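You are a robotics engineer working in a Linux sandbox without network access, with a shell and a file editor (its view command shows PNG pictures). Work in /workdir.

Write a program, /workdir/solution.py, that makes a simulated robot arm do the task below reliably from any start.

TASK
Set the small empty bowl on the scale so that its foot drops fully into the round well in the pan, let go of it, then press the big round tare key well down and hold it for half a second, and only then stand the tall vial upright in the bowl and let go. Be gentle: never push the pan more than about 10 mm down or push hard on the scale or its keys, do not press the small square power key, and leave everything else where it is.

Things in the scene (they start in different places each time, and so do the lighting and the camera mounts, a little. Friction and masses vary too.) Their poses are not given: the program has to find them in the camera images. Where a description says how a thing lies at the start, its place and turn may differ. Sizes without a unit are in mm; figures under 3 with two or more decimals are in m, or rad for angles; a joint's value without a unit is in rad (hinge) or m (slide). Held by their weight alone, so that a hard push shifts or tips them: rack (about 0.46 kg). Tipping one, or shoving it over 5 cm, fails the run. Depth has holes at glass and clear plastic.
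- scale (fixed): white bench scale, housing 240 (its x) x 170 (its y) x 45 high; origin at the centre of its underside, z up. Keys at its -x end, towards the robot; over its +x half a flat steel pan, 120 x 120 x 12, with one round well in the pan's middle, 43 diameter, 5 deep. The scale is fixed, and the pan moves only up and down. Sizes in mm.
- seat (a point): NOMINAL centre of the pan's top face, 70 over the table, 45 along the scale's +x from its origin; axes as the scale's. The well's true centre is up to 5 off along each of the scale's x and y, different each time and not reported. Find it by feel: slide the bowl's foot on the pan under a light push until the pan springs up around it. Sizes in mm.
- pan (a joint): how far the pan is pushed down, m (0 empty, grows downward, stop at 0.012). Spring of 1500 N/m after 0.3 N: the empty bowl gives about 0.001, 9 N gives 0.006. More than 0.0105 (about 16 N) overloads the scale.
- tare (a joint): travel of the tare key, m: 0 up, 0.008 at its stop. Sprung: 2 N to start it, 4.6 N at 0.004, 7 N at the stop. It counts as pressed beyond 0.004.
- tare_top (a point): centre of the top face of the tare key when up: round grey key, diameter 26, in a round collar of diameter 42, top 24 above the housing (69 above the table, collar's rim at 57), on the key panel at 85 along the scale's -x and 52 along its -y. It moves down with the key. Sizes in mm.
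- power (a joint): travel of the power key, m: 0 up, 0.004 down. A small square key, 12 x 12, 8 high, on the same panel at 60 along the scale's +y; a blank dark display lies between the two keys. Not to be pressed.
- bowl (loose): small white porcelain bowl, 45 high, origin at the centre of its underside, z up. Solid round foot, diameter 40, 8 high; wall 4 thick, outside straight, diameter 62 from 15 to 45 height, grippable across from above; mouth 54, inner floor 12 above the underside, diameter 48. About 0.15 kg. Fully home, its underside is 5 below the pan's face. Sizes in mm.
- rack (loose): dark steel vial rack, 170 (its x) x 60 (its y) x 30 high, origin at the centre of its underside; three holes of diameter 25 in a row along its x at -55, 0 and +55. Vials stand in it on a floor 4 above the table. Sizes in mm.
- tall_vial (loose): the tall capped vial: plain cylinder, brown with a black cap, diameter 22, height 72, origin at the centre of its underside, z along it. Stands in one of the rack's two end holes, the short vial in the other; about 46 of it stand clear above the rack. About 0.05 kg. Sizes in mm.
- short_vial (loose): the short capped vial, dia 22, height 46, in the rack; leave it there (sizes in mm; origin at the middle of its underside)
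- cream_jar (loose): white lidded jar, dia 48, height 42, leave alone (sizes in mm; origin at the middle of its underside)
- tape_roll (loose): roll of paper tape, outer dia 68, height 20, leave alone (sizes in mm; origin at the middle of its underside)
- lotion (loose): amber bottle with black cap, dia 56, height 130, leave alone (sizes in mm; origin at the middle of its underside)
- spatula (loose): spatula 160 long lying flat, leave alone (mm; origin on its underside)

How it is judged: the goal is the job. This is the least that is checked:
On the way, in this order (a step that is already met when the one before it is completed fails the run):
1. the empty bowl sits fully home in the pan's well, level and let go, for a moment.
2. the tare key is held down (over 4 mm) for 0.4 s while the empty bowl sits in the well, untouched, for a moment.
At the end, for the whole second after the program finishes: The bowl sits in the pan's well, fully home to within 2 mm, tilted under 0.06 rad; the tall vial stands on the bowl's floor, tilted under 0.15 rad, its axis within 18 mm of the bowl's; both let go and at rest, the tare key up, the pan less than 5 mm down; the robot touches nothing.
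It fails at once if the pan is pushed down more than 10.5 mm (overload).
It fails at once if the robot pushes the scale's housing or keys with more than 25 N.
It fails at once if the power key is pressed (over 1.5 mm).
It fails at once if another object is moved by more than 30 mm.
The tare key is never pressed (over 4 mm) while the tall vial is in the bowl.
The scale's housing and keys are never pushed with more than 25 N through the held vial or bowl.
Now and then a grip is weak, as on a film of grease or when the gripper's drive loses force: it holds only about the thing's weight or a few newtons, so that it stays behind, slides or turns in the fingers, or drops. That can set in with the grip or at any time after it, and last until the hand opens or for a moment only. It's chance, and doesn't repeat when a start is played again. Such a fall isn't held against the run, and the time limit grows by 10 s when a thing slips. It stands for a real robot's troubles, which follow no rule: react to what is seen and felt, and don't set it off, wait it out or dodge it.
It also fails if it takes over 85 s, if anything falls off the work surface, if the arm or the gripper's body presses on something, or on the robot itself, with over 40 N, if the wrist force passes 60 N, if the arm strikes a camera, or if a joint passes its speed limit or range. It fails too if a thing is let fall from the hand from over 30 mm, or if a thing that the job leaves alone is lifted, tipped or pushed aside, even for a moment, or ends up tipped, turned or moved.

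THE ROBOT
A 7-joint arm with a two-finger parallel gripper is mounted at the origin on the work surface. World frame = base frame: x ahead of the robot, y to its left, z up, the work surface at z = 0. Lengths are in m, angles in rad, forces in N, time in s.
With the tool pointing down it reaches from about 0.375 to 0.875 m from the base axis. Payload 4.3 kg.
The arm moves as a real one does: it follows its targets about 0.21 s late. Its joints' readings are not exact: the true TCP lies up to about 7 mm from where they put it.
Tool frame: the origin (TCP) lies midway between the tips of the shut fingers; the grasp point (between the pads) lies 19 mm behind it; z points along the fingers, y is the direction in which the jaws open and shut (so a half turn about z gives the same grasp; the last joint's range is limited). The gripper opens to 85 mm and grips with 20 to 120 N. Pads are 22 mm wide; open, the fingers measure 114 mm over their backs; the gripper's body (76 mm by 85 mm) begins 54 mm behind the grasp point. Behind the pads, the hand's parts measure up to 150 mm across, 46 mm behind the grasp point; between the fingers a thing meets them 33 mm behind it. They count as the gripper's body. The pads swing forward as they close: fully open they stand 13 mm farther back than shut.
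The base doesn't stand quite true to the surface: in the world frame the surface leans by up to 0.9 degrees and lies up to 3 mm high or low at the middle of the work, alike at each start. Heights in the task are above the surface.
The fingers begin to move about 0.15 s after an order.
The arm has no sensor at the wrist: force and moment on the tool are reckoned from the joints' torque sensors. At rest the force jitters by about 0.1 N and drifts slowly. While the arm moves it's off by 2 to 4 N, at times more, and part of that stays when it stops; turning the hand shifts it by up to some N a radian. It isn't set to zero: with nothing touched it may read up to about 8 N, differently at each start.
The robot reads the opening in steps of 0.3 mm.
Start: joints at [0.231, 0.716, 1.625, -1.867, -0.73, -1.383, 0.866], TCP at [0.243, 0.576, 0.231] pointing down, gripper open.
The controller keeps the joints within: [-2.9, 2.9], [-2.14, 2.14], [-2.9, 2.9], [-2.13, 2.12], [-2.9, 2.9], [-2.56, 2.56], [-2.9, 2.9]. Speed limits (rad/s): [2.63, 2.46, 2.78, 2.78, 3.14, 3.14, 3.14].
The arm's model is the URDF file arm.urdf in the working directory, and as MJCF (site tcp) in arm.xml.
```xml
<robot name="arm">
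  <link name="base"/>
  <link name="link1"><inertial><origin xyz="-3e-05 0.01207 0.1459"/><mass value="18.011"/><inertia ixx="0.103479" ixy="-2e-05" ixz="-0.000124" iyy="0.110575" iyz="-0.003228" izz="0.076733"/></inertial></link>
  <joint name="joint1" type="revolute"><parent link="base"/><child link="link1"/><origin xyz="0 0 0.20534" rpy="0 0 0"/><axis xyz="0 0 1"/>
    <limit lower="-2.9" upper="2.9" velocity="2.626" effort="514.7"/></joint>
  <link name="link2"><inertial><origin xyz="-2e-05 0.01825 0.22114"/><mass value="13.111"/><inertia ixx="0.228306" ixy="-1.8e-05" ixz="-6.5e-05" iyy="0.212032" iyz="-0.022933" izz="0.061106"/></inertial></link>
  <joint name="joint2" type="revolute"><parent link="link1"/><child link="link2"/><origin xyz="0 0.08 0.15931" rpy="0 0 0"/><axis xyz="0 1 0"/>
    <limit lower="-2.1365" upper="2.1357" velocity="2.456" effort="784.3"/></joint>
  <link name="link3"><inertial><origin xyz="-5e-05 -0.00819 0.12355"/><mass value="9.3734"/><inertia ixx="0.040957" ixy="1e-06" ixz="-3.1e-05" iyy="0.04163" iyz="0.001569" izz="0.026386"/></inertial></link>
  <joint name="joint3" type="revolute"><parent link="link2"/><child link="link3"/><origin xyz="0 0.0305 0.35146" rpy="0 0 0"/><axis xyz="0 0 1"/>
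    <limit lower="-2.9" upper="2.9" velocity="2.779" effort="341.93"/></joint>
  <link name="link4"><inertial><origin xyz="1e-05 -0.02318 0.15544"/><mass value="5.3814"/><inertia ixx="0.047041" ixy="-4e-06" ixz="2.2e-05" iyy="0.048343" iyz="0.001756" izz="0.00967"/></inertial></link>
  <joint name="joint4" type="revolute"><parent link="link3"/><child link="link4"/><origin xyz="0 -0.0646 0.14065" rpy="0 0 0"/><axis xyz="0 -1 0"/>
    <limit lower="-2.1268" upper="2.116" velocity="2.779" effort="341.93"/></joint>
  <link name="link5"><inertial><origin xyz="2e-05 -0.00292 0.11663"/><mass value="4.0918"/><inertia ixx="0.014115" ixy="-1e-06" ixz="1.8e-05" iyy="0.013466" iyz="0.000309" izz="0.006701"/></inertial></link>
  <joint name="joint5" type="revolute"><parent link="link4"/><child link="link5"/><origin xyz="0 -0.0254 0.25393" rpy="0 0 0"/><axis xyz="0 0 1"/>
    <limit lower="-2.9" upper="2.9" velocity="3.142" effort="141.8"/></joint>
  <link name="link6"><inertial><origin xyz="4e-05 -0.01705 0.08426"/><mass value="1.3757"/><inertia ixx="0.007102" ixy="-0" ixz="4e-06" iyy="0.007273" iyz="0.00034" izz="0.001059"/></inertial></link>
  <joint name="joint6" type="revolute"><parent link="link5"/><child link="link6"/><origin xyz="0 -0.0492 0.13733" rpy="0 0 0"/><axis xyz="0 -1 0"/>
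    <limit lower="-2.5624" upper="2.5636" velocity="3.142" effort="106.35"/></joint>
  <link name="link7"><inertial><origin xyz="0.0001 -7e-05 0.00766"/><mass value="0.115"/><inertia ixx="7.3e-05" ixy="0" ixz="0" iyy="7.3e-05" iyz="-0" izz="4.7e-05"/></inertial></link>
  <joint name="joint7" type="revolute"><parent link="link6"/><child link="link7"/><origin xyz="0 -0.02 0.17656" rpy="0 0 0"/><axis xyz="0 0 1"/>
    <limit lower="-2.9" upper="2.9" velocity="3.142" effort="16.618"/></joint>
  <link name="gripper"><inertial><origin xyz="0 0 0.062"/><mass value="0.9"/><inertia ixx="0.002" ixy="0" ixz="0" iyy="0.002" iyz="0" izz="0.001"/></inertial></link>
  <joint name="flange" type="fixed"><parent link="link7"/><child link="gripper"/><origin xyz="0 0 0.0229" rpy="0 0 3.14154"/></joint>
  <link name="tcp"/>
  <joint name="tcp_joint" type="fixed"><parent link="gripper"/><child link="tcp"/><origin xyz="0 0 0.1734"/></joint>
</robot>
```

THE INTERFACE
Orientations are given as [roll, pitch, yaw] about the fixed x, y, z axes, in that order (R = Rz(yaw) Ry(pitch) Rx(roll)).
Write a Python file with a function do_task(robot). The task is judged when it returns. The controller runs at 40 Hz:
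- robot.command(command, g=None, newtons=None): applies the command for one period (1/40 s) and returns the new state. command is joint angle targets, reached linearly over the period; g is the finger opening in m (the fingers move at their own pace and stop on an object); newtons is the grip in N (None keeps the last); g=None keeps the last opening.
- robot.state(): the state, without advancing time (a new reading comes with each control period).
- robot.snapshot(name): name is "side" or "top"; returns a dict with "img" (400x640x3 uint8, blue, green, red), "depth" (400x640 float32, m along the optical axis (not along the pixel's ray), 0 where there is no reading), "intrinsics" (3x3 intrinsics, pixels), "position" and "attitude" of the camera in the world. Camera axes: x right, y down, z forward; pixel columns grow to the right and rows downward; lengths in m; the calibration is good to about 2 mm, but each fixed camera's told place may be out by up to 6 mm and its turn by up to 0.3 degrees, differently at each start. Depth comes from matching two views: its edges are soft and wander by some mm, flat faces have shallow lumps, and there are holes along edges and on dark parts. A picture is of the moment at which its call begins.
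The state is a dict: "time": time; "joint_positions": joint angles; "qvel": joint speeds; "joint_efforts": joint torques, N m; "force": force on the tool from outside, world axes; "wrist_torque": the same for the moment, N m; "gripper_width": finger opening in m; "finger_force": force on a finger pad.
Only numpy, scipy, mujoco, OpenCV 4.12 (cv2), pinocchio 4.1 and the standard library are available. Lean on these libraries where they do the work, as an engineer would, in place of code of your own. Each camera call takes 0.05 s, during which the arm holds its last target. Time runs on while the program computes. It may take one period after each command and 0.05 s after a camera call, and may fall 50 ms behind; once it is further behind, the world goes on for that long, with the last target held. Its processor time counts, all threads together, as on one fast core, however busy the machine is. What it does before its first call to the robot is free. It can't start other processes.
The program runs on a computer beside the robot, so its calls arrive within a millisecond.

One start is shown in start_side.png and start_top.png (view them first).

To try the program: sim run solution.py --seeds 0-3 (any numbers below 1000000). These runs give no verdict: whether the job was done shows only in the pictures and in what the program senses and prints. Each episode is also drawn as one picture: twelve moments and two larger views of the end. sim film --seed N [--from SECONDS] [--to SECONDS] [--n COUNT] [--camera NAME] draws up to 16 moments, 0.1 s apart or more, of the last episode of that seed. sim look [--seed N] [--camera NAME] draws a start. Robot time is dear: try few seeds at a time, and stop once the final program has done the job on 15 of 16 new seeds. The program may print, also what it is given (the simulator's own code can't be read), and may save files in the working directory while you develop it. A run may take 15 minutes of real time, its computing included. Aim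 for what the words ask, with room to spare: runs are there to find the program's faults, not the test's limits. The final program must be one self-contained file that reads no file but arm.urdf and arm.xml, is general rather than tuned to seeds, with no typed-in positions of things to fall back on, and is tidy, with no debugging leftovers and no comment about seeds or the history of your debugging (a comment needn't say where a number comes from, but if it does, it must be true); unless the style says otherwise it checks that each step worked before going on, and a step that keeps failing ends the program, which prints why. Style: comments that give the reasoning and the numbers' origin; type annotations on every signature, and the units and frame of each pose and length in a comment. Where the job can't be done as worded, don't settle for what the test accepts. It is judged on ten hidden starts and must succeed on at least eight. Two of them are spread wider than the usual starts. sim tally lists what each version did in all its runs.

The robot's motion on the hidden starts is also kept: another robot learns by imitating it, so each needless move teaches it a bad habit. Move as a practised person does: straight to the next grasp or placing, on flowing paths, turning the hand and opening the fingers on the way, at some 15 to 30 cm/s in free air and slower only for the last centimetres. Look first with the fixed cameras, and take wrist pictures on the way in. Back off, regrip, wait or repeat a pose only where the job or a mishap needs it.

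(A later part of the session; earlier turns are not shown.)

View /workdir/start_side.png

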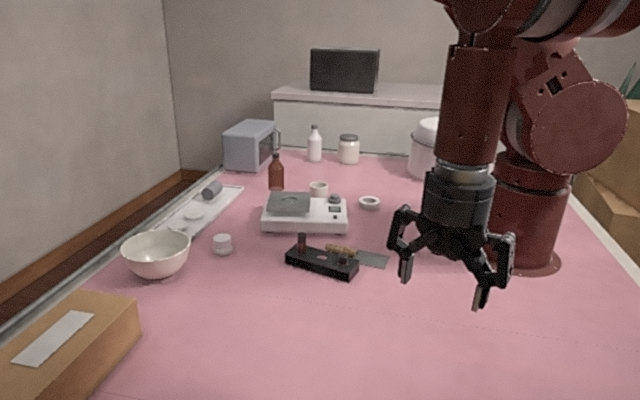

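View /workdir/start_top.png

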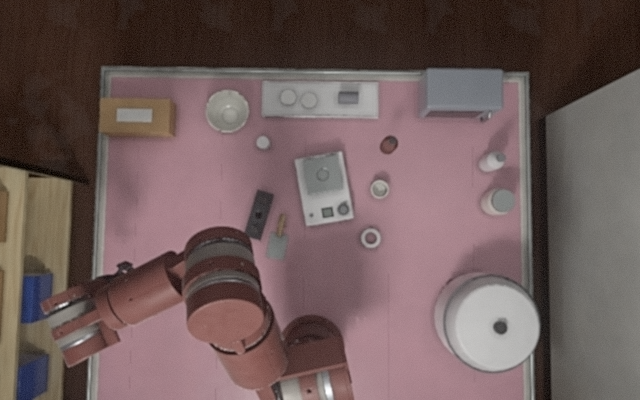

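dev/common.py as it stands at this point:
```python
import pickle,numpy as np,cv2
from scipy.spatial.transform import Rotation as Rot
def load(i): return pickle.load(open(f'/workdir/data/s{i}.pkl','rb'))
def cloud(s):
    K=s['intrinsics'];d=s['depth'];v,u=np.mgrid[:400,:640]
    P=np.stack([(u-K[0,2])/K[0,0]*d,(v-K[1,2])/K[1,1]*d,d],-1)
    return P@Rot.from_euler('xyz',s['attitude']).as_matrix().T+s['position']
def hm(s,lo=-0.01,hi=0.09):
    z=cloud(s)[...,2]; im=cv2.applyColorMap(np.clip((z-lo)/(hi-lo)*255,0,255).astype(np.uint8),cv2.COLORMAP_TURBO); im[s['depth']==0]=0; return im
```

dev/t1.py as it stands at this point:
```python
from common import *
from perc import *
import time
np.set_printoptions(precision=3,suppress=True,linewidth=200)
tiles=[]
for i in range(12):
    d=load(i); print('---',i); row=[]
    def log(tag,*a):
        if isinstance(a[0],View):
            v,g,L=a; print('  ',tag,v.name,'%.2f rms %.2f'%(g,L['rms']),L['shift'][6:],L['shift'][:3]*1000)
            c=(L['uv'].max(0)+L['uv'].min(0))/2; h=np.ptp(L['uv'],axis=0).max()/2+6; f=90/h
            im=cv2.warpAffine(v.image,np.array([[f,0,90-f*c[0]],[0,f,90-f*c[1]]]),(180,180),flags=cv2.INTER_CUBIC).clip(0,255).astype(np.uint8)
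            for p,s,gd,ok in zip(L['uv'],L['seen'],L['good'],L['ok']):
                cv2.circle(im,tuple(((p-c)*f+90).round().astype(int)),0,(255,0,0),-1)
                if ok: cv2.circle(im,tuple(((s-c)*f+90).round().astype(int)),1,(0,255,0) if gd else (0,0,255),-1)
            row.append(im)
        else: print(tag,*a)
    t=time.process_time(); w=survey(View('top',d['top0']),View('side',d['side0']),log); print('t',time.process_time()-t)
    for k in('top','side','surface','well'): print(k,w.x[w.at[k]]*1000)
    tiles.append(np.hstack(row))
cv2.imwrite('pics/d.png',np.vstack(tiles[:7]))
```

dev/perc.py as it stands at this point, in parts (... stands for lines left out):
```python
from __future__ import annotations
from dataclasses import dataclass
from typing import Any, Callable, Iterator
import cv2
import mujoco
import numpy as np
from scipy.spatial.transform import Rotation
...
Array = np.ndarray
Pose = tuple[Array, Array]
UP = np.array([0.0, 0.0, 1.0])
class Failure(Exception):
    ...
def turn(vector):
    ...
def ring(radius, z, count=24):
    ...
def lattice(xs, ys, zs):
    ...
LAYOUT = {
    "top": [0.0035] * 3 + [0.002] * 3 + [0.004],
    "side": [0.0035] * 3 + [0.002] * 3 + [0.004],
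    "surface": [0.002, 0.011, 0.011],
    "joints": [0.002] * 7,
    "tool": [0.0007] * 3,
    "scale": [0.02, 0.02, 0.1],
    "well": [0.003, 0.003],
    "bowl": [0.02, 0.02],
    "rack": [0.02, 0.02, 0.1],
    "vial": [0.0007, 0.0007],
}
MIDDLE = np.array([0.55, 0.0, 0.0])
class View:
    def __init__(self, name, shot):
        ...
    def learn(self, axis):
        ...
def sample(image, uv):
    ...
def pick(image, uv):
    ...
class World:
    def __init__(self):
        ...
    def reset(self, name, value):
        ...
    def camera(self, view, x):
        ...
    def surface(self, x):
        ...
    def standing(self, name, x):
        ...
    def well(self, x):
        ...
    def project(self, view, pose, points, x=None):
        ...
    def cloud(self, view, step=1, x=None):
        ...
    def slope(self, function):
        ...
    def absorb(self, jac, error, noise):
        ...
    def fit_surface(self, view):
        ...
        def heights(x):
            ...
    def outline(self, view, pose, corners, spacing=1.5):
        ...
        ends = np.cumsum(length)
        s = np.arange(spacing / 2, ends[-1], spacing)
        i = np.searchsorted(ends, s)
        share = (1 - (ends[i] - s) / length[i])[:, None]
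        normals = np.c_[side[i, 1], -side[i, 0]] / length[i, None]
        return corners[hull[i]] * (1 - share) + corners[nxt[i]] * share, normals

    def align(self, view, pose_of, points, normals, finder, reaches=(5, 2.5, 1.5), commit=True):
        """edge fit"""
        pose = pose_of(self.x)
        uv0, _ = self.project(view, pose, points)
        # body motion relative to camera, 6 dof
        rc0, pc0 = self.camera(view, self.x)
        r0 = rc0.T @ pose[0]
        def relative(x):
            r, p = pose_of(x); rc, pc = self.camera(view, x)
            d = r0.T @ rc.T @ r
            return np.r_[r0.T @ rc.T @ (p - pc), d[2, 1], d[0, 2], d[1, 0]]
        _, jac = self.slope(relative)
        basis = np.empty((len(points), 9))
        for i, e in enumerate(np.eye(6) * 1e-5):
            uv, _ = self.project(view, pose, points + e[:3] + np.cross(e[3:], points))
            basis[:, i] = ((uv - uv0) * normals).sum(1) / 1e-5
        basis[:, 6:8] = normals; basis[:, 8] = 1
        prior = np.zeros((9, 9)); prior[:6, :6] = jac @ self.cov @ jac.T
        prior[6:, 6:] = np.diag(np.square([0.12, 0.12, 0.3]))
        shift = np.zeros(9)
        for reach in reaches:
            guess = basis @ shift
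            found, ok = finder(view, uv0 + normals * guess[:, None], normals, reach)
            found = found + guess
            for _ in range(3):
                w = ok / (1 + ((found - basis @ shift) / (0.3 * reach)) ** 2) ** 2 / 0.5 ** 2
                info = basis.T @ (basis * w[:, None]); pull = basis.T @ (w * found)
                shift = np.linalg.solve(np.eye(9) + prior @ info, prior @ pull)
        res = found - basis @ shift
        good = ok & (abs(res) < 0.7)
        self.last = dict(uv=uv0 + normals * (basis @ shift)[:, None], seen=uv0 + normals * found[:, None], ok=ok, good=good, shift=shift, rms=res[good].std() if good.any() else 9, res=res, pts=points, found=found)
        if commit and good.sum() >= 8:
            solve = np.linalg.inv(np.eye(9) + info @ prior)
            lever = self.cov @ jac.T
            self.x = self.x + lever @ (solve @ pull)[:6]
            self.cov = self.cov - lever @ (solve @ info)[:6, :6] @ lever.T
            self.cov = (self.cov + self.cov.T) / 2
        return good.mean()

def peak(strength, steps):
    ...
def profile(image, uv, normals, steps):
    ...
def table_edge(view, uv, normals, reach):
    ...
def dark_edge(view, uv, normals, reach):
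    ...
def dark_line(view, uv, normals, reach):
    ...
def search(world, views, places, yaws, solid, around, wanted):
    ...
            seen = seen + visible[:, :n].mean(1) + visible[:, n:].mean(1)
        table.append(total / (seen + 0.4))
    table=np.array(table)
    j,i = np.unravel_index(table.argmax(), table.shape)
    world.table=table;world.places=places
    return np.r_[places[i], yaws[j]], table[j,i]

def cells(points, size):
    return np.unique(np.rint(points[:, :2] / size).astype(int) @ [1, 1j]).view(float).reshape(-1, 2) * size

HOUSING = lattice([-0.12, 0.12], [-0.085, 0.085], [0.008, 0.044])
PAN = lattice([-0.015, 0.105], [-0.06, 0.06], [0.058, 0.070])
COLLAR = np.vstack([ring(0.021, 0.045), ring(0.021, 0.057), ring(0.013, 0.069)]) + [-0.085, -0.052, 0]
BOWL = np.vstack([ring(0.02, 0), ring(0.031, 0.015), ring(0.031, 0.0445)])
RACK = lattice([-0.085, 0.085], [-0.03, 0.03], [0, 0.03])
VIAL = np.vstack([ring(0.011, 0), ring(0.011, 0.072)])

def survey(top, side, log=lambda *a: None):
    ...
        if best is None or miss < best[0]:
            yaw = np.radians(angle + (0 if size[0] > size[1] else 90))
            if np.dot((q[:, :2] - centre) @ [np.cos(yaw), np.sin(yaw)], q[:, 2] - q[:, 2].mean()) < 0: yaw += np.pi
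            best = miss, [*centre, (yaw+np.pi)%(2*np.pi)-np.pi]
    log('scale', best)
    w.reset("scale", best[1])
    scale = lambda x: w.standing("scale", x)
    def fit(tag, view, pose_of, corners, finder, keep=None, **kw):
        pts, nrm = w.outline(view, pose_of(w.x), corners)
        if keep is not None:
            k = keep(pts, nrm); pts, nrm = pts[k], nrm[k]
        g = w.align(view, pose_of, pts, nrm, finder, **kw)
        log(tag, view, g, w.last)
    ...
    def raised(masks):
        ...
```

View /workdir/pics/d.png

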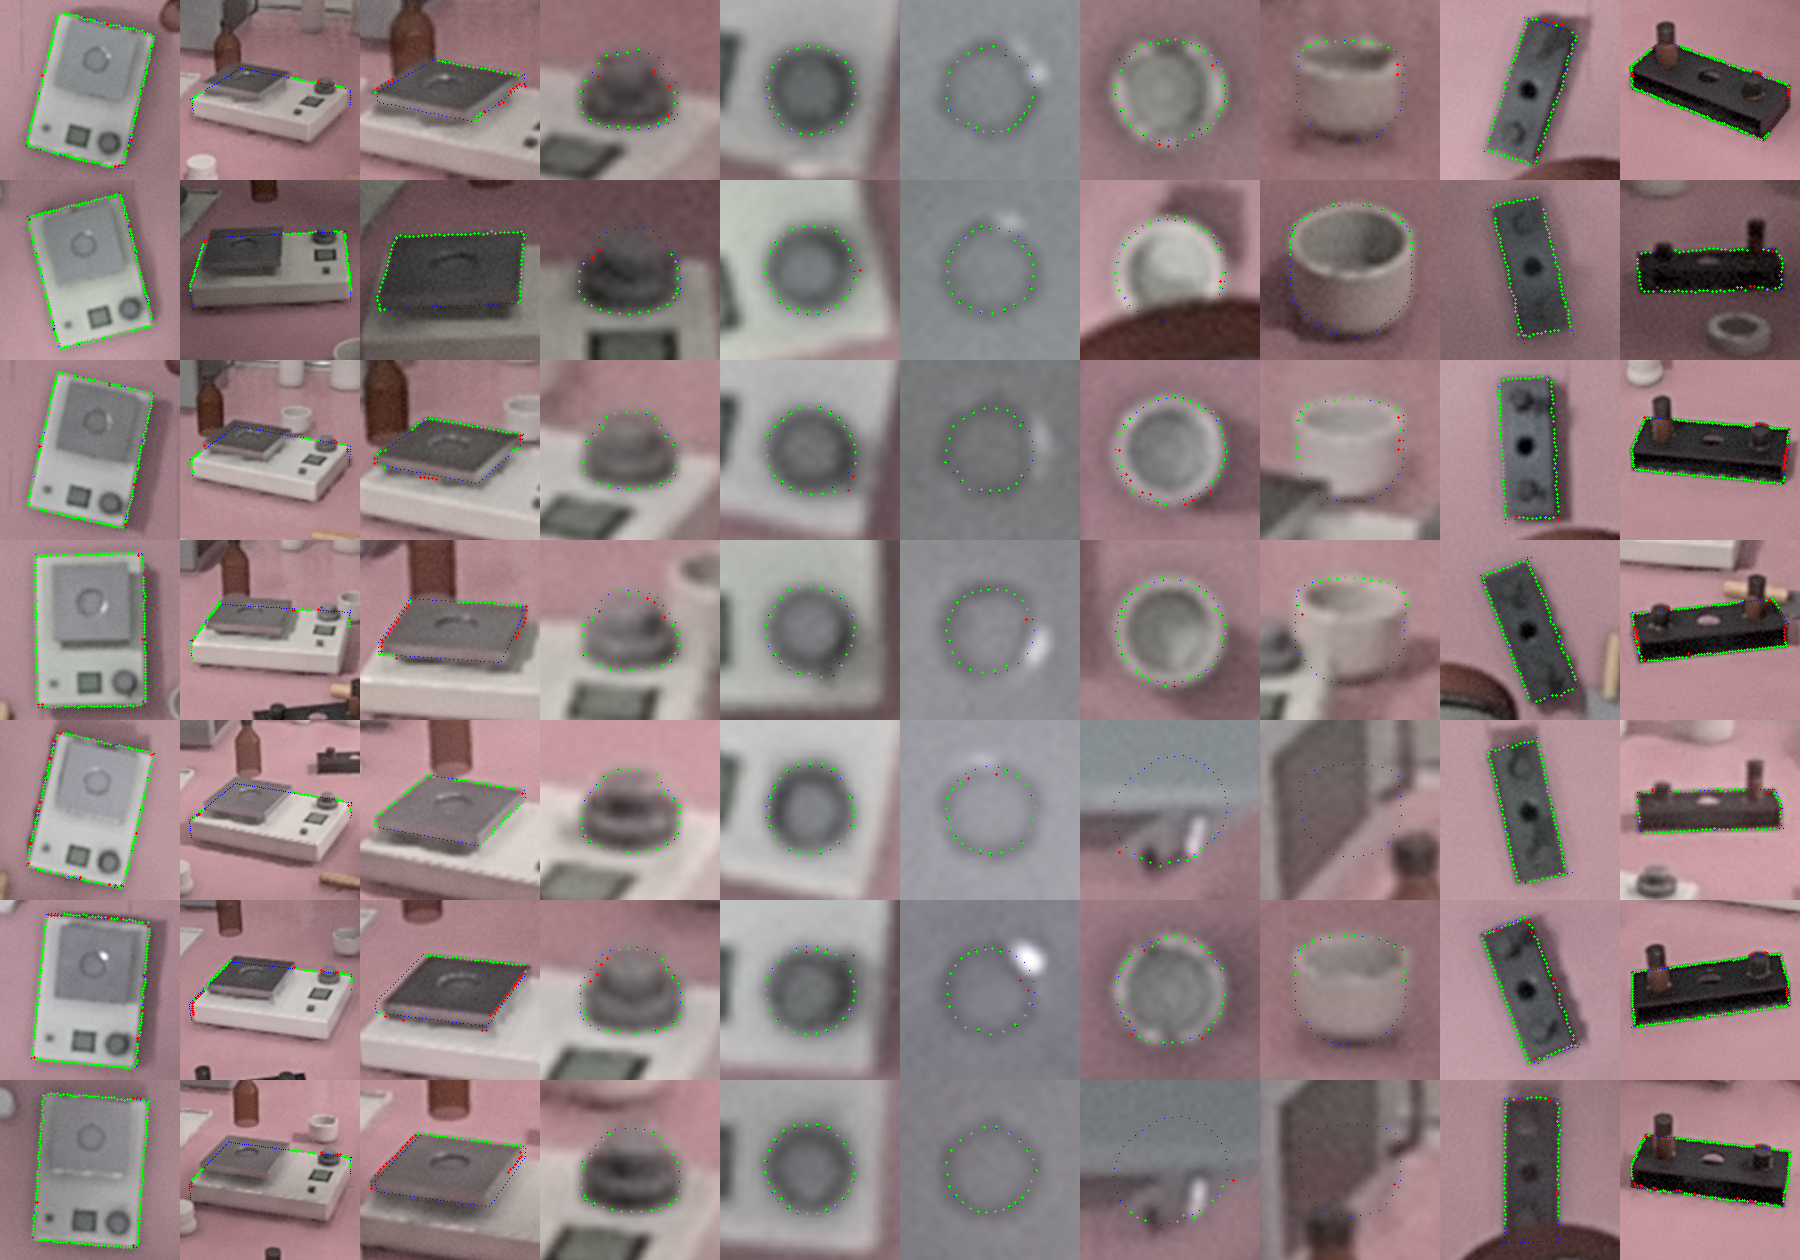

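```bash
cd /workdir; cat > dev/t2.py <<'E'
from common import *
from perc import *
acc={}
for i in range(12):
    d=load(i); T,S=View('top',d['top0']),View('side',d['side0']); w=survey(T,S)
    g=lattice(np.arange(-140,140,.5)/1000,np.arange(-100,100,.5)/1000,[0])
    for v,z in((T,.045),(T,.07),(S,.045),(S,.07)):
        if v is S and i in(7,10,11): continue
        uv,_=w.project(v,w.standing('scale',w.x),g+[0,0,z]); uv=uv.reshape(560,400,2).astype(np.float32)
        acc.setdefault((v.name,z),[]).append(cv2.remap(v.image,uv,None,cv2.INTER_CUBIC))
ims=[np.mean(a,0) for a in acc.values()]
g=ims[0].mean(2)
print('along x at y=-5',[(k/2-140,int(g[k,190])) for k in range(60,165,3)])
print('along y at x=-85',[(k/2-100,int(g[110,k])) for k in range(130,350,3)])
ims=[i.clip(0,255).astype(np.uint8) for i in ims]
for k,im in enumerate(ims):
    for (x,y) in ([(-120,-85),(-120,85),(120,85),(120,-85),(-85,60),(-85,-52)] if k%2==0 else [(-15,-60),(-15,60),(105,60),(105,-60),(-85,-52)]): cv2.drawMarker(im,(2*y+200,2*x+280),(0,0,255),0,12)
cv2.imwrite('pics/d.png',np.hstack(ims))
E
OMP_NUM_THREADS=1 python dev/t2.py
```

View /workdir/pics/d.png

```text
along x at y=-5 [(-110.0, 190), (-108.5, 188), (-107.0, 184), (-105.5, 175), (-104.0, 159), (-102.5, 140), (-101.0, 118), (-99.5, 102), (-98.0, 95), (-96.5, 97), (-95.0, 105), (-93.5, 113), (-92.0, 117), (-90.5, 119), (-89.0, 119), (-87.5, 119), (-86.0, 119), (-84.5, 119), (-83.0, 120), (-81.5, 120), (-80.0, 119), (-78.5, 117), (-77.0, 113), (-75.5, 106), (-74.0, 98), (-72.5, 94), (-71.0, 98), (-69.5, 112), (-68.0, 134), (-66.5, 155), (-65.0, 174), (-63.5, 183), (-62.0, 188), (-60.5, 189), (-59.0, 188)]
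along y at x=-85 [(-35.0, 103), (-33.5, 115), (-32.0, 130), (-30.5, 145), (-29.0, 158), (-27.5, 168), (-26.0, 174), (-24.5, 178), (-23.0, 179), (-21.5, 178), (-20.0, 172), (-18.5, 160), (-17.0, 140), (-15.5, 118), (-14.0, 100), (-12.5, 91), (-11.0, 92), (-9.5, 100), (-8.0, 109), (-6.5, 116), (-5.0, 119), (-3.5, 121), (-2.0, 119), (-0.5, 118), (1.0, 118), (2.5, 119), (4.0, 120), (5.5, 120), (7.0, 119), (8.5, 119), (10.0, 119), (11.5, 118), (13.0, 115), (14.5, 110), (16.0, 104), (17.5, 100), (19.0, 102), (20.5, 113), (22.0, 133), (23.5, 154), (25.0, 172), (26.5, 183), (28.0, 188), (29.5, 190), (31.0, 189), (32.5, 188), (34.0, 186), (35.5, 184), (37.0, 183), (38.5, 182), (40.0, 183), (41.5, 183), (43.0, 183), (44.5, 183), (46.0, 182), (47.5, 179), (49.0, 174), (50.5, 167), (52.0, 157), (53.5, 145), (55.0, 131), (56.5, 119), (58.0, 109), (59.5, 105), (61.0, 105), (62.5, 111), (64.0, 120), (65.5, 134), (67.0, 147), (68.5, 160), (70.0, 170), (71.5, 177), (73.0, 182), (74.5, 185)]
```

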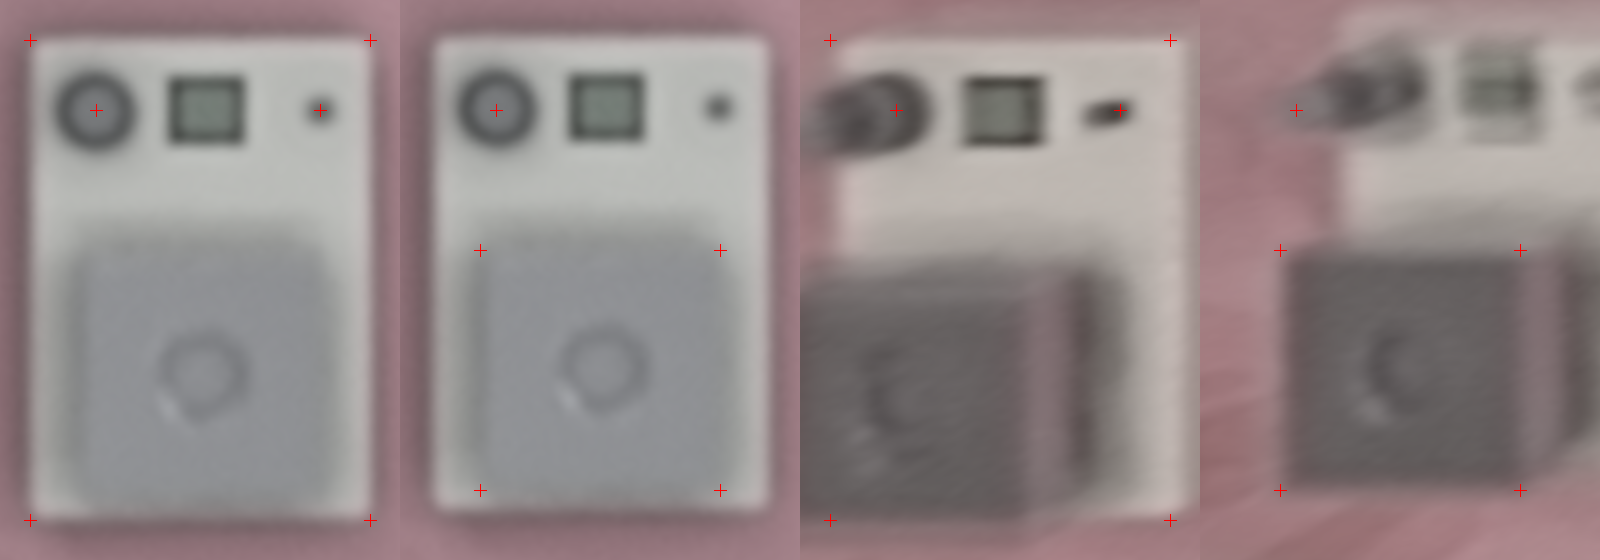

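```bash
cd /workdir; python - <<'E'
s=open('dev/perc.py').read()
a=s.index('    def align('); b=s.index('def cells(')
new='''    def align(self, view, pose_of, parts, reach=2.0, commit=True):
        pose = pose_of(self.x)
        steps = np.arange(-np.ceil(reach) - 1.5, np.ceil(reach) + 1.6, 0.5)
        points, normals, response, kind = [], [], [], []
        for i, part in enumerate(parts):
            corners, detector = part[:2]
            p, n = self.outline(view, pose, corners)
            if len(part) > 2:
                keep = part[2](p, n); p, n = p[keep], n[keep]
            points.append(p); normals.append(n); kind.append(np.full(len(p), i))
            response.append(detector(view, self.project(view, pose, p)[0], n, steps))
        points, normals, response, kind = map(np.concatenate, (points, normals, response, kind))
        uv0, _ = self.project(view, pose, points)
        rows = np.arange(len(points))
        grid = lattice(steps, steps, [0])[:, :2]
        grid = grid[np.linalg.norm(grid, axis=1) <= reach]
        index = np.rint((grid @ normals.T - steps[0]) * 2).astype(int)
        guess = normals @ grid[np.sqrt(np.maximum(response, 0))[rows, index].sum(1).argmax()]
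        r0 = self.camera(view, self.x)[0].T @ pose[0]
        def relative(x):
            r, p = pose_of(x); rc, pc = self.camera(view, x)
            d = r0.T @ rc.T @ r
            return np.r_[r0.T @ rc.T @ (p - pc), d[2, 1], d[0, 2], d[1, 0]]
        _, jac = self.slope(relative)
        m = 8 + len(parts)
        basis = np.zeros((len(points), m))
        for i, e in enumerate(np.eye(6) * 1e-5):
            uv, _ = self.project(view, pose, points + e[:3] + np.cross(e[3:], points))
            basis[:, i] = ((uv - uv0) * normals).sum(1) / 1e-5
        basis[:, 6:8] = normals; basis[rows, 8 + kind] = 1
        prior = np.diag(np.square([0] * 6 + [0.12, 0.12] + [0.3] * len(parts)))
        prior[:6, :6] = jac @ self.cov @ jac.T
        for width in (2.0, 1.5, 1.2):
            near = np.where(abs(steps - guess[:, None]) <= width, response, -np.inf)
            i = np.clip(near.argmax(1), 1, len(steps) - 2)
            a, b, c = response[rows, i - 1], response[rows, i], response[rows, i + 1]
            ok = (b >= a) & (b >= c) & (b > 1)
            found = steps[i] + 0.25 * (a - c) / np.minimum(a - 2 * b + c, -1e-6) * ok
            for _ in range(3):
                w = ok / (1 + ((found - guess) / (0.5 * width)) ** 2) ** 2 / 0.5 ** 2
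                info = basis.T @ (basis * w[:, None]); pull = basis.T @ (w * found)
                solve = np.linalg.inv(np.eye(m) + info @ prior)
                shift = prior @ solve @ pull
                guess = basis @ shift
        res = found - guess
        good = ok & (abs(res) < 0.7)
        self.last = dict(uv=uv0 + normals * guess[:, None], seen=uv0 + normals * found[:, None], ok=ok, good=good, shift=shift, rms=res[good].std() if good.any() else 9, res=res, pts=points, found=found, normals=normals)
        if commit and good.sum() >= 8:
            lever = self.cov @ jac.T
            self.x = self.x + lever @ (solve @ pull)[:6]
            self.cov = self.cov - lever @ (solve @ info)[:6, :6] @ lever.T
            self.cov = (self.cov + self.cov.T) / 2
        return good.mean()

def profile(image, uv, normals, steps):
    along = normals[:, ::-1] * [0.6, -0.6]
    line = uv[:, None] + normals[:, None] * steps[:, None]
    return (sample(image, line + along[:, None]) + sample(image, line - along[:, None])) / 2

def table_edge(view, uv, normals, steps):
    rise = profile(view.tint, uv, normals, steps + 1) - profile(view.tint, uv, normals, steps - 1)
    beyond = profile(view.tableness, uv, normals, steps + 2.5)
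    return rise / (0.18 * view.level) * (beyond > 0.65) * (beyond < 1.4)

def dark_edge(view, uv, normals, steps):
    return (profile(view.grey, uv, normals, steps + 0.5) - profile(view.grey, uv, normals, steps - 0.5)) / (0.05 * view.level)

def dark_line(view, uv, normals, steps):
    inner, middle, outer = (profile(view.grey, uv, normals, steps + s) for s in (-1.5, 0, 1.5))
    return ((inner + outer) / 2 - middle) / 2 * (outer.max(1) < np.median(middle) + 18)[:, None]

def search(world, views, places, yaws, solid, around, wanted):
    surface = world.surface(world.x)
    table=[]; n = len(solid)
    for yaw in yaws:
        r = turn([0, 0, yaw])
        pts = (np.c_[places, np.zeros(len(places))][:, None] + np.vstack([solid, around]) @ r.T)
        total = 0; seen = 0
        for view in views:
            uv, z = world.project(view, surface, pts)
            d = pick(view.depth, uv)
            bare = pick(view.bare, uv)
            visible = ~((d > 0) & (d < z - 0.08))
            match = pick(wanted[view.name], uv[:, :n]) * ((abs(d - z)[:, :n] < 0.06) | (d[:, :n] == 0))
            inside = (np.where(bare[:, :n], -2.0, match) * visible[:, :n]).sum(1) / (visible[:, :n].sum(1) + 1)
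            outside = (bare * visible)[:, n:].sum(1) / (visible[:, n:].sum(1) + 1)
            weight = visible.mean(1)
            total = total + weight * inside * (0.2 + 0.8 * outside)
            seen = seen + weight
        table.append(total / (seen + 0.3))
    table=np.array(table)
    j,i = np.unravel_index(table.argmax(), table.shape)
    world.table=table;world.places=places
    return np.r_[places[i], yaws[j]], table[j,i]

'''
s=s[:a]+new+s[b:]
s=s.replace("PAN = lattice([-0.015, 0.105], [-0.06, 0.06], [0.058, 0.070])","PAN = lattice([-0.015, 0.105], [-0.06, 0.06], [0.070])\nDISPLAY = lattice([-0.103, -0.067], [-0.017, 0.023], [0.046])")
a=s.index('    def fit(tag'); 
s=s[:a]+'''    def fit(tag, view, pose_of, parts, **kw):
        g = w.align(view, pose_of, parts, **kw)
        log(tag, view, g, w.last)
    fit('hous', top, scale, [(HOUSING, table_edge), (DISPLAY, dark_edge), (COLLAR, dark_edge)], reach=4)
    fit('hous', side, scale, [(PAN, dark_edge), (DISPLAY, dark_edge), (COLLAR, dark_edge, lambda p, n: p[:,2]<0.06)], reach=13)
    fit('well', top, w.well, [(ring(0.0195, -0.003, 48), dark_line)], reach=3)
    clouds = [w.cloud(v) for v in views]
    for p, v in zip(clouds, views): v.bare = v.is_table & (p[..., 2] < 0.018)
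    r, o = turn([0, 0, w.x[w.at['scale']][2]]), np.r_[w.x[w.at['scale']][:2], 0]
    def raised(masks):
        q = np.vstack([p[work(p, v) & (p[..., 2] > 0.018) & (p[..., 2] < 0.05) & masks[v.name]] for p, v in zip(clouds, views)])
        local = (q - o) @ r
        return q[(abs(local[:, 0]) > 0.135) | (abs(local[:, 1]) > 0.1)]
    pale = {v.name: (v.tableness < 0.9) & (v.grey > 0.45 * v.level) & ~v.bare for v in views}
    dark = {v.name: (v.grey < 0.7 * v.level) & ~v.bare for v in views}
    q = cells(raised(pale), 0.02)
    places = cells((q[:, None] + lattice(*[np.arange(-4, 5) * 0.006] * 2, [0])[:, :2]).reshape(-1, 2), 0.006)
    solid = np.vstack([ring(0.026, 0.041, 12), ring(0.024, 0.02, 6), ring(0.008,0.014,6)])
    around = np.vstack([ring(0.046, 0.02, 12)])
    pose, score = search(w, views, places, [0.0], solid, around, pale)
    far = np.linalg.norm(w.places - pose[:2], axis=1) > 0.06
    log('BOWL', len(places), pose, score, w.table[:, far].max(), w.places[far][w.table[:, far].max(0).argmax()])
    w.reset('bowl', pose[:2])
    for v in views: fit('bowl', v, lambda x: w.standing('bowl', x), [(BOWL, table_edge, lambda p,n: p[:,2]>0.02)], reach=4)
    places = cells(raised(dark), 0.008)
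    solid = lattice(np.linspace(-0.075, 0.075, 6), [-0.018, 0.018], [0.028])
    around = np.vstack([lattice([-0.06, 0, 0.06], [-0.048, 0.048], [0.015]), lattice([-0.102, 0.102], [-0.015, 0.015], [0.015])])
    pose, score = search(w, views, places, np.radians(np.arange(-90, 90, 5)), solid, around, dark)
    far = np.linalg.norm(w.places - pose[:2], axis=1) > 0.12
    log('RACK', len(places), pose, score, w.table[:, far].max() if far.any() else 0)
    w.reset('rack', pose)
    fit('rack', top, lambda x: w.standing('rack', x), [(RACK, table_edge)],reach=6)
    fit('rack', side, lambda x: w.standing('rack', x), [(RACK, dark_edge, lambda p,n:p[:,2]>0.003)],reach=5)
    r,o=turn([0, 0, w.x[w.at['rack']][2]]), np.r_[w.x[w.at['rack']][:2], 0]
    loc=(np.vstack([p[v.depth>0] for p,v in zip(clouds,views)])-o)@r
    loc=loc[(loc[:,2]<0.1)&(loc[:,2]>0.02)]
    hs=[np.sort(loc[np.hypot(loc[:,0]-e,loc[:,1])<0.02,2])[-8:].mean() for e in(-.055,.055)]
    log('TALL',hs)
    w.end=(-.055,.055)[int(np.argmax(hs))]
    def vial(x):
        r,p=w.standing('rack',x); return r,p+r@np.r_[x[w.at['vial']]+[w.end,0],0.004]
    w.vial=vial
    fit('vial', side, vial, [(VIAL, dark_edge, lambda p,n:p[:,2]>0.045)],reach=2)
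    return w
'''
open('dev/perc.py','w').write(s)
E
sed -i 's/tiles\[:7\]/tiles/; s/90\/h/75\/h/; s/90-f/75-f/g; s/(180,180)/(150,150)/; s/f+90/f+75/g' dev/t1.py
sed -i "s/np.vstack(tiles)/np.vstack([np.hstack(tiles[i:i+2]) for i in range(0,12,2)])/" dev/t1.py
OMP_NUM_THREADS=1 python dev/t1.py > /tmp/o; grep -E "BOWL|RACK|TALL|^t " /tmp/o | cut -c1-110; grep -E "hous side|bowl side|vial side|rack side" /tmp/o | sort -s -k1,1
```

View /workdir/pics/d.png

```text
BOWL 9451 [ 0.426 -0.366  0.   ] 0.7063545150501672 0.5515523691078728 [ 0.66  -0.612]
RACK 339 [ 0.504  0.392 -0.262] 0.6579507449072668 0.05594405594405596
TALL [np.float64(0.05384357657561631), np.float64(0.0768347037754325)]
t 0.20148891399999996
BOWL 8565 [0.438 0.342 0.   ] 0.6387929956222639 0.48685628097392813 [ 0.666 -0.624]
RACK 444 [ 0.416 -0.28   0.087] 0.6567345697780481 0.26471650415312387
TALL [np.float64(0.07077206700186331), np.float64(0.04554588072939242)]
t 0.165311431
BOWL 9001 [ 0.594 -0.324  0.   ] 0.6292976588628763 0.508114801864802 [ 0.66  -0.618]
RACK 346 [0.52  0.368 0.175] 0.49802371541501983 0.08219602977667496
TALL [np.float64(0.05456338062433988), np.float64(0.07559544961999445)]
t 0.15672294100000006
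BOWL 9098 [ 0.456 -0.21   0.   ] 0.6051594429259405 0.4858597667108306 [ 0.858 -0.396]
RACK 362 [0.448 0.192 0.262] 0.6275463666768016 0.08051425698484525
TALL [np.float64(0.07405128573807856), np.float64(0.04891123644604693)]
t 0.16548967299999995
BOWL 7907 [0.54  0.384 0.   ] 0.7063545150501672 0.5315888884566677 [ 0.66  -0.618]
RACK 433 [ 0.48  -0.32   0.262] 0.5618729096989967 0.0915371329879102
TALL [np.float64(0.07189852378522316), np.float64(0.05012300696265548)]
t 0.17660499499999993
BOWL 9783 [ 0.474 -0.162  0.   ] 0.653913043478261 0.49765182186234813 [0.288 0.12 ]
RACK 347 [0.544 0.376 0.349] 0.6257221039829737 0.08022851465474416
TALL [np.float64(0.050167626259323084), np.float64(0.07492389531120658)]
t 0.16221752699999992
BOWL 8191 [ 0.552 -0.162  0.   ] 0.7063545150501672 0.5094718289840242 [ 0.66  -0.624]
RACK 373 [ 0.464  0.352 -0.087] 0.6343969211616272 0.14631938454568424
TALL [np.float64(0.06543028182993327), np.float64(0.07670109933460383)]
t 0.15291789700000002
BOWL 9290 [0.498 0.258 0.   ] 0.7063545150501672 0.5288365143628303 [ 0.666 -0.612]
RACK 377 [ 0.536 -0.392 -0.087] 0.6275463666768015 0.07365199957792552
TALL [np.float64(0.04438810727671136), np.float64(0.0724206933884444)]
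t 0.1629710980000001
BOWL 7746 [ 0.504 -0.282  0.   ] 0.6549832775919732 0.5087520812520813 [ 0.66  -0.624]
RACK 439 [ 0.52   0.2   -0.087] 0.6275463666768016 0.23009446693657223
TALL [np.float64(0.04792846302901348), np.float64(0.07170572760540492)]
t 0.15798847299999985
BOWL 8960 [ 0.546 -0.234  0.   ] 0.6806688963210703 0.5485416244324209 [ 0.666 -0.612]
RACK 311 [0.424 0.36  0.   ] 0.5091390091390092 0.02344913151364765
TALL [np.float64(0.07496450834693552), np.float64(0.05077960884763792)]
t 0.1613738269999998
BOWL 8852 [0.576 0.318 0.   ] 0.7063545150501672 0.49524424351331203 [ 0.66  -0.618]
RACK 351 [ 0.528 -0.296  0.087] 0.6567345697780481 0.1821862348178138
TALL [np.float64(0.04363044598565888), np.float64(0.07064109416164914)]
t 0.1659487209999999
BOWL 8553 [0.426 0.39  0.   ] 0.6378064124257017 0.546008669357842 [ 0.66  -0.624]
RACK 402 [ 0.448 -0.416  0.087] 0.6859227728792948 0.15072182719241545
TALL [np.float64(0.07025098624232068), np.float64(0.05232432421035478)]
t 0.1693170850000003
   bowl side 0.76 rms 0.23 [ 0.02  -0.011 -0.128] [-0.76   0.493  0.353]
   bowl side 0.85 rms 0.31 [-0.022  0.004 -0.32 ] [ 1.862 -0.402 -0.658]
   bowl side 0.95 rms 0.29 [ 0.005 -0.066 -0.146] [ 0.117 -0.706  0.329]
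   bowl side 0.71 rms 0.22 [ 0.01  -0.023 -0.041] [-0.217 -0.239  0.151]
   bowl side 0.76 rms 0.25 [ 0.033  0.004 -0.379] [-2.05  -1.702 -0.419]
   bowl side 0.69 rms 0.29 [-0.088  0.028  0.019] [ 3.59  -2.608 -1.62 ]
   bowl side 0.72 rms 0.25 [ 0.018 -0.041  0.076] [-0.359 -0.272  0.344]
   bowl side 0.80 rms 0.30 [-0.044 -0.015 -0.211] [ 2.061 -0.505 -0.413]
   bowl side 0.58 rms 0.27 [0.053 0.011 0.034] [-1.71   1.103  0.441]
   bowl side 0.74 rms 0.27 [ 0.027 -0.027 -0.149] [-0.732 -0.064  0.266]
   bowl side 0.84 rms 0.28 [ 0.015  0.024 -0.325] [-0.945  0.54  -0.04 ]
   bowl side 0.79 rms 0.21 [-0.007  0.009 -0.268] [ 0.692  0.881 -0.105]
   hous side 0.80 rms 0.29 [ 0.002 -0.001 -0.217 -0.009 -0.537] [-3.694  3.317  0.436]
   hous side 0.81 rms 0.22 [-0.005  0.009 -0.088  0.082 -0.342] [ 2.519 -7.547 -0.88 ]
   hous side 0.92 rms 0.22 [ 0.004 -0.    -0.209  0.005 -0.545] [-2.706  3.364  0.164]
   hous side 0.71 rms 0.27 [ 0.     0.04  -0.146 -0.012 -0.359] [-1.535  4.628 -4.027]
   hous side 0.77 rms 0.21 [ 0.003 -0.015 -0.373 -0.059 -0.494] [0.26  0.413 1.182]
   hous side 0.80 rms 0.18 [ 0.005  0.017 -0.263  0.069 -0.157] [-4.142 -2.624 -2.383]
   hous side 0.62 rms 0.21 [ 0.     0.011  0.033  0.007 -0.638] [-0.542  0.05  -1.267]
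   hous side 0.89 rms 0.26 [ 0.004  0.029 -0.083 -0.007 -0.715] [ 0.261  0.436 -3.041]
   hous side 0.55 rms 0.20 [-0.003 -0.006 -0.01  -0.012 -0.34 ] [2.619 0.536 0.424]
   hous side 0.91 rms 0.30 [ 0.004 -0.002 -0.021 -0.147 -0.575] [-1.848  4.408  0.867]
   hous side 0.89 rms 0.22 [ 0.001 -0.008 -0.148  0.038 -0.228] [ 1.09  -0.735  0.482]
   hous side 0.61 rms 0.23 [-0.011  0.014 -0.404  0.008 -0.469] [13.777 -2.826 -1.53 ]
   rack side 0.87 rms 0.17 [ 0.062 -0.025 -0.418] [-1.03  -7.939 -1.89 ]
   rack side 0.89 rms 0.15 [-0.037  0.005 -0.279] [ 1.337 -1.448 -0.688]
   rack side 0.84 rms 0.18 [-0.007 -0.007 -0.386] [ 1.115 -3.117 -1.184]
   rack side 0.80 rms 0.16 [-0.013  0.085 -0.462] [1.413 4.29  0.94 ]
   rack side 0.87 rms 0.14 [-0.04   0.032 -0.579] [ 1.136 -1.012 -0.67 ]
   rack side 0.87 rms 0.11 [-0.041  0.032 -0.325] [1.78  1.094 0.181]
   rack side 0.87 rms 0.17 [ 0.006  0.029 -0.251] [-0.944  1.343  0.224]
   rack side 0.91 rms 0.16 [ 0.028 -0.06  -0.192] [-0.885 -0.507  0.564]
   rack side 0.84 rms 0.18 [ 0.17  -0.008 -0.277] [-4.967 -3.074 -0.554]
   rack side 0.86 rms 0.19 [ 0.01  -0.048 -0.294] [ 0.886 -6.36  -1.598]
   rack side 0.87 rms 0.21 [-0.047  0.053 -0.225] [ 1.145  0.042 -0.455]
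   rack side 0.90 rms 0.16 [-0.012  0.    -0.206] [ 0.392 -0.353 -0.15 ]
   vial side 0.96 rms 0.15 [ 0.002  0.017 -0.562] [ 0.004 -0.073 -0.249]
   vial side 1.00 rms 0.21 [-0.014  0.022 -0.367] [ 0.222 -0.246 -0.289]
   vial side 0.96 rms 0.11 [-0.002  0.009 -0.559] [ 0.045 -0.055 -0.159]
   vial side 1.00 rms 0.15 [ 0.004  0.046 -0.534] [-0.006  0.267 -0.315]
   vial side 1.00 rms 0.13 [-0.02   0.045 -0.499] [ 0.307 -0.264 -0.432]
   vial side 1.00 rms 0.14 [-0.006  0.003 -0.613] [ 0.114 -0.092 -0.084]
   vial side 0.96 rms 0.13 [ 0.002  0.009 -0.459] [-0.03  -0.064 -0.148]
   vial side 1.00 rms 0.22 [-0.009 -0.029 -0.302] [0.116 0.1   0.247]
   vial side 1.00 rms 0.20 [ 0.028  0.031 -0.486] [-0.499 -0.172 -0.303]
   vial side 1.00 rms 0.15 [-0.005  0.015 -0.533] [ 0.109 -0.04  -0.233]
   vial side 1.00 rms 0.18 [-0.022  0.033 -0.337] [ 0.347  0.042 -0.215]
   vial side 1.00 rms 0.09 [ 0.014  0.007 -0.37 ] [-0.218  0.013 -0.041]
```

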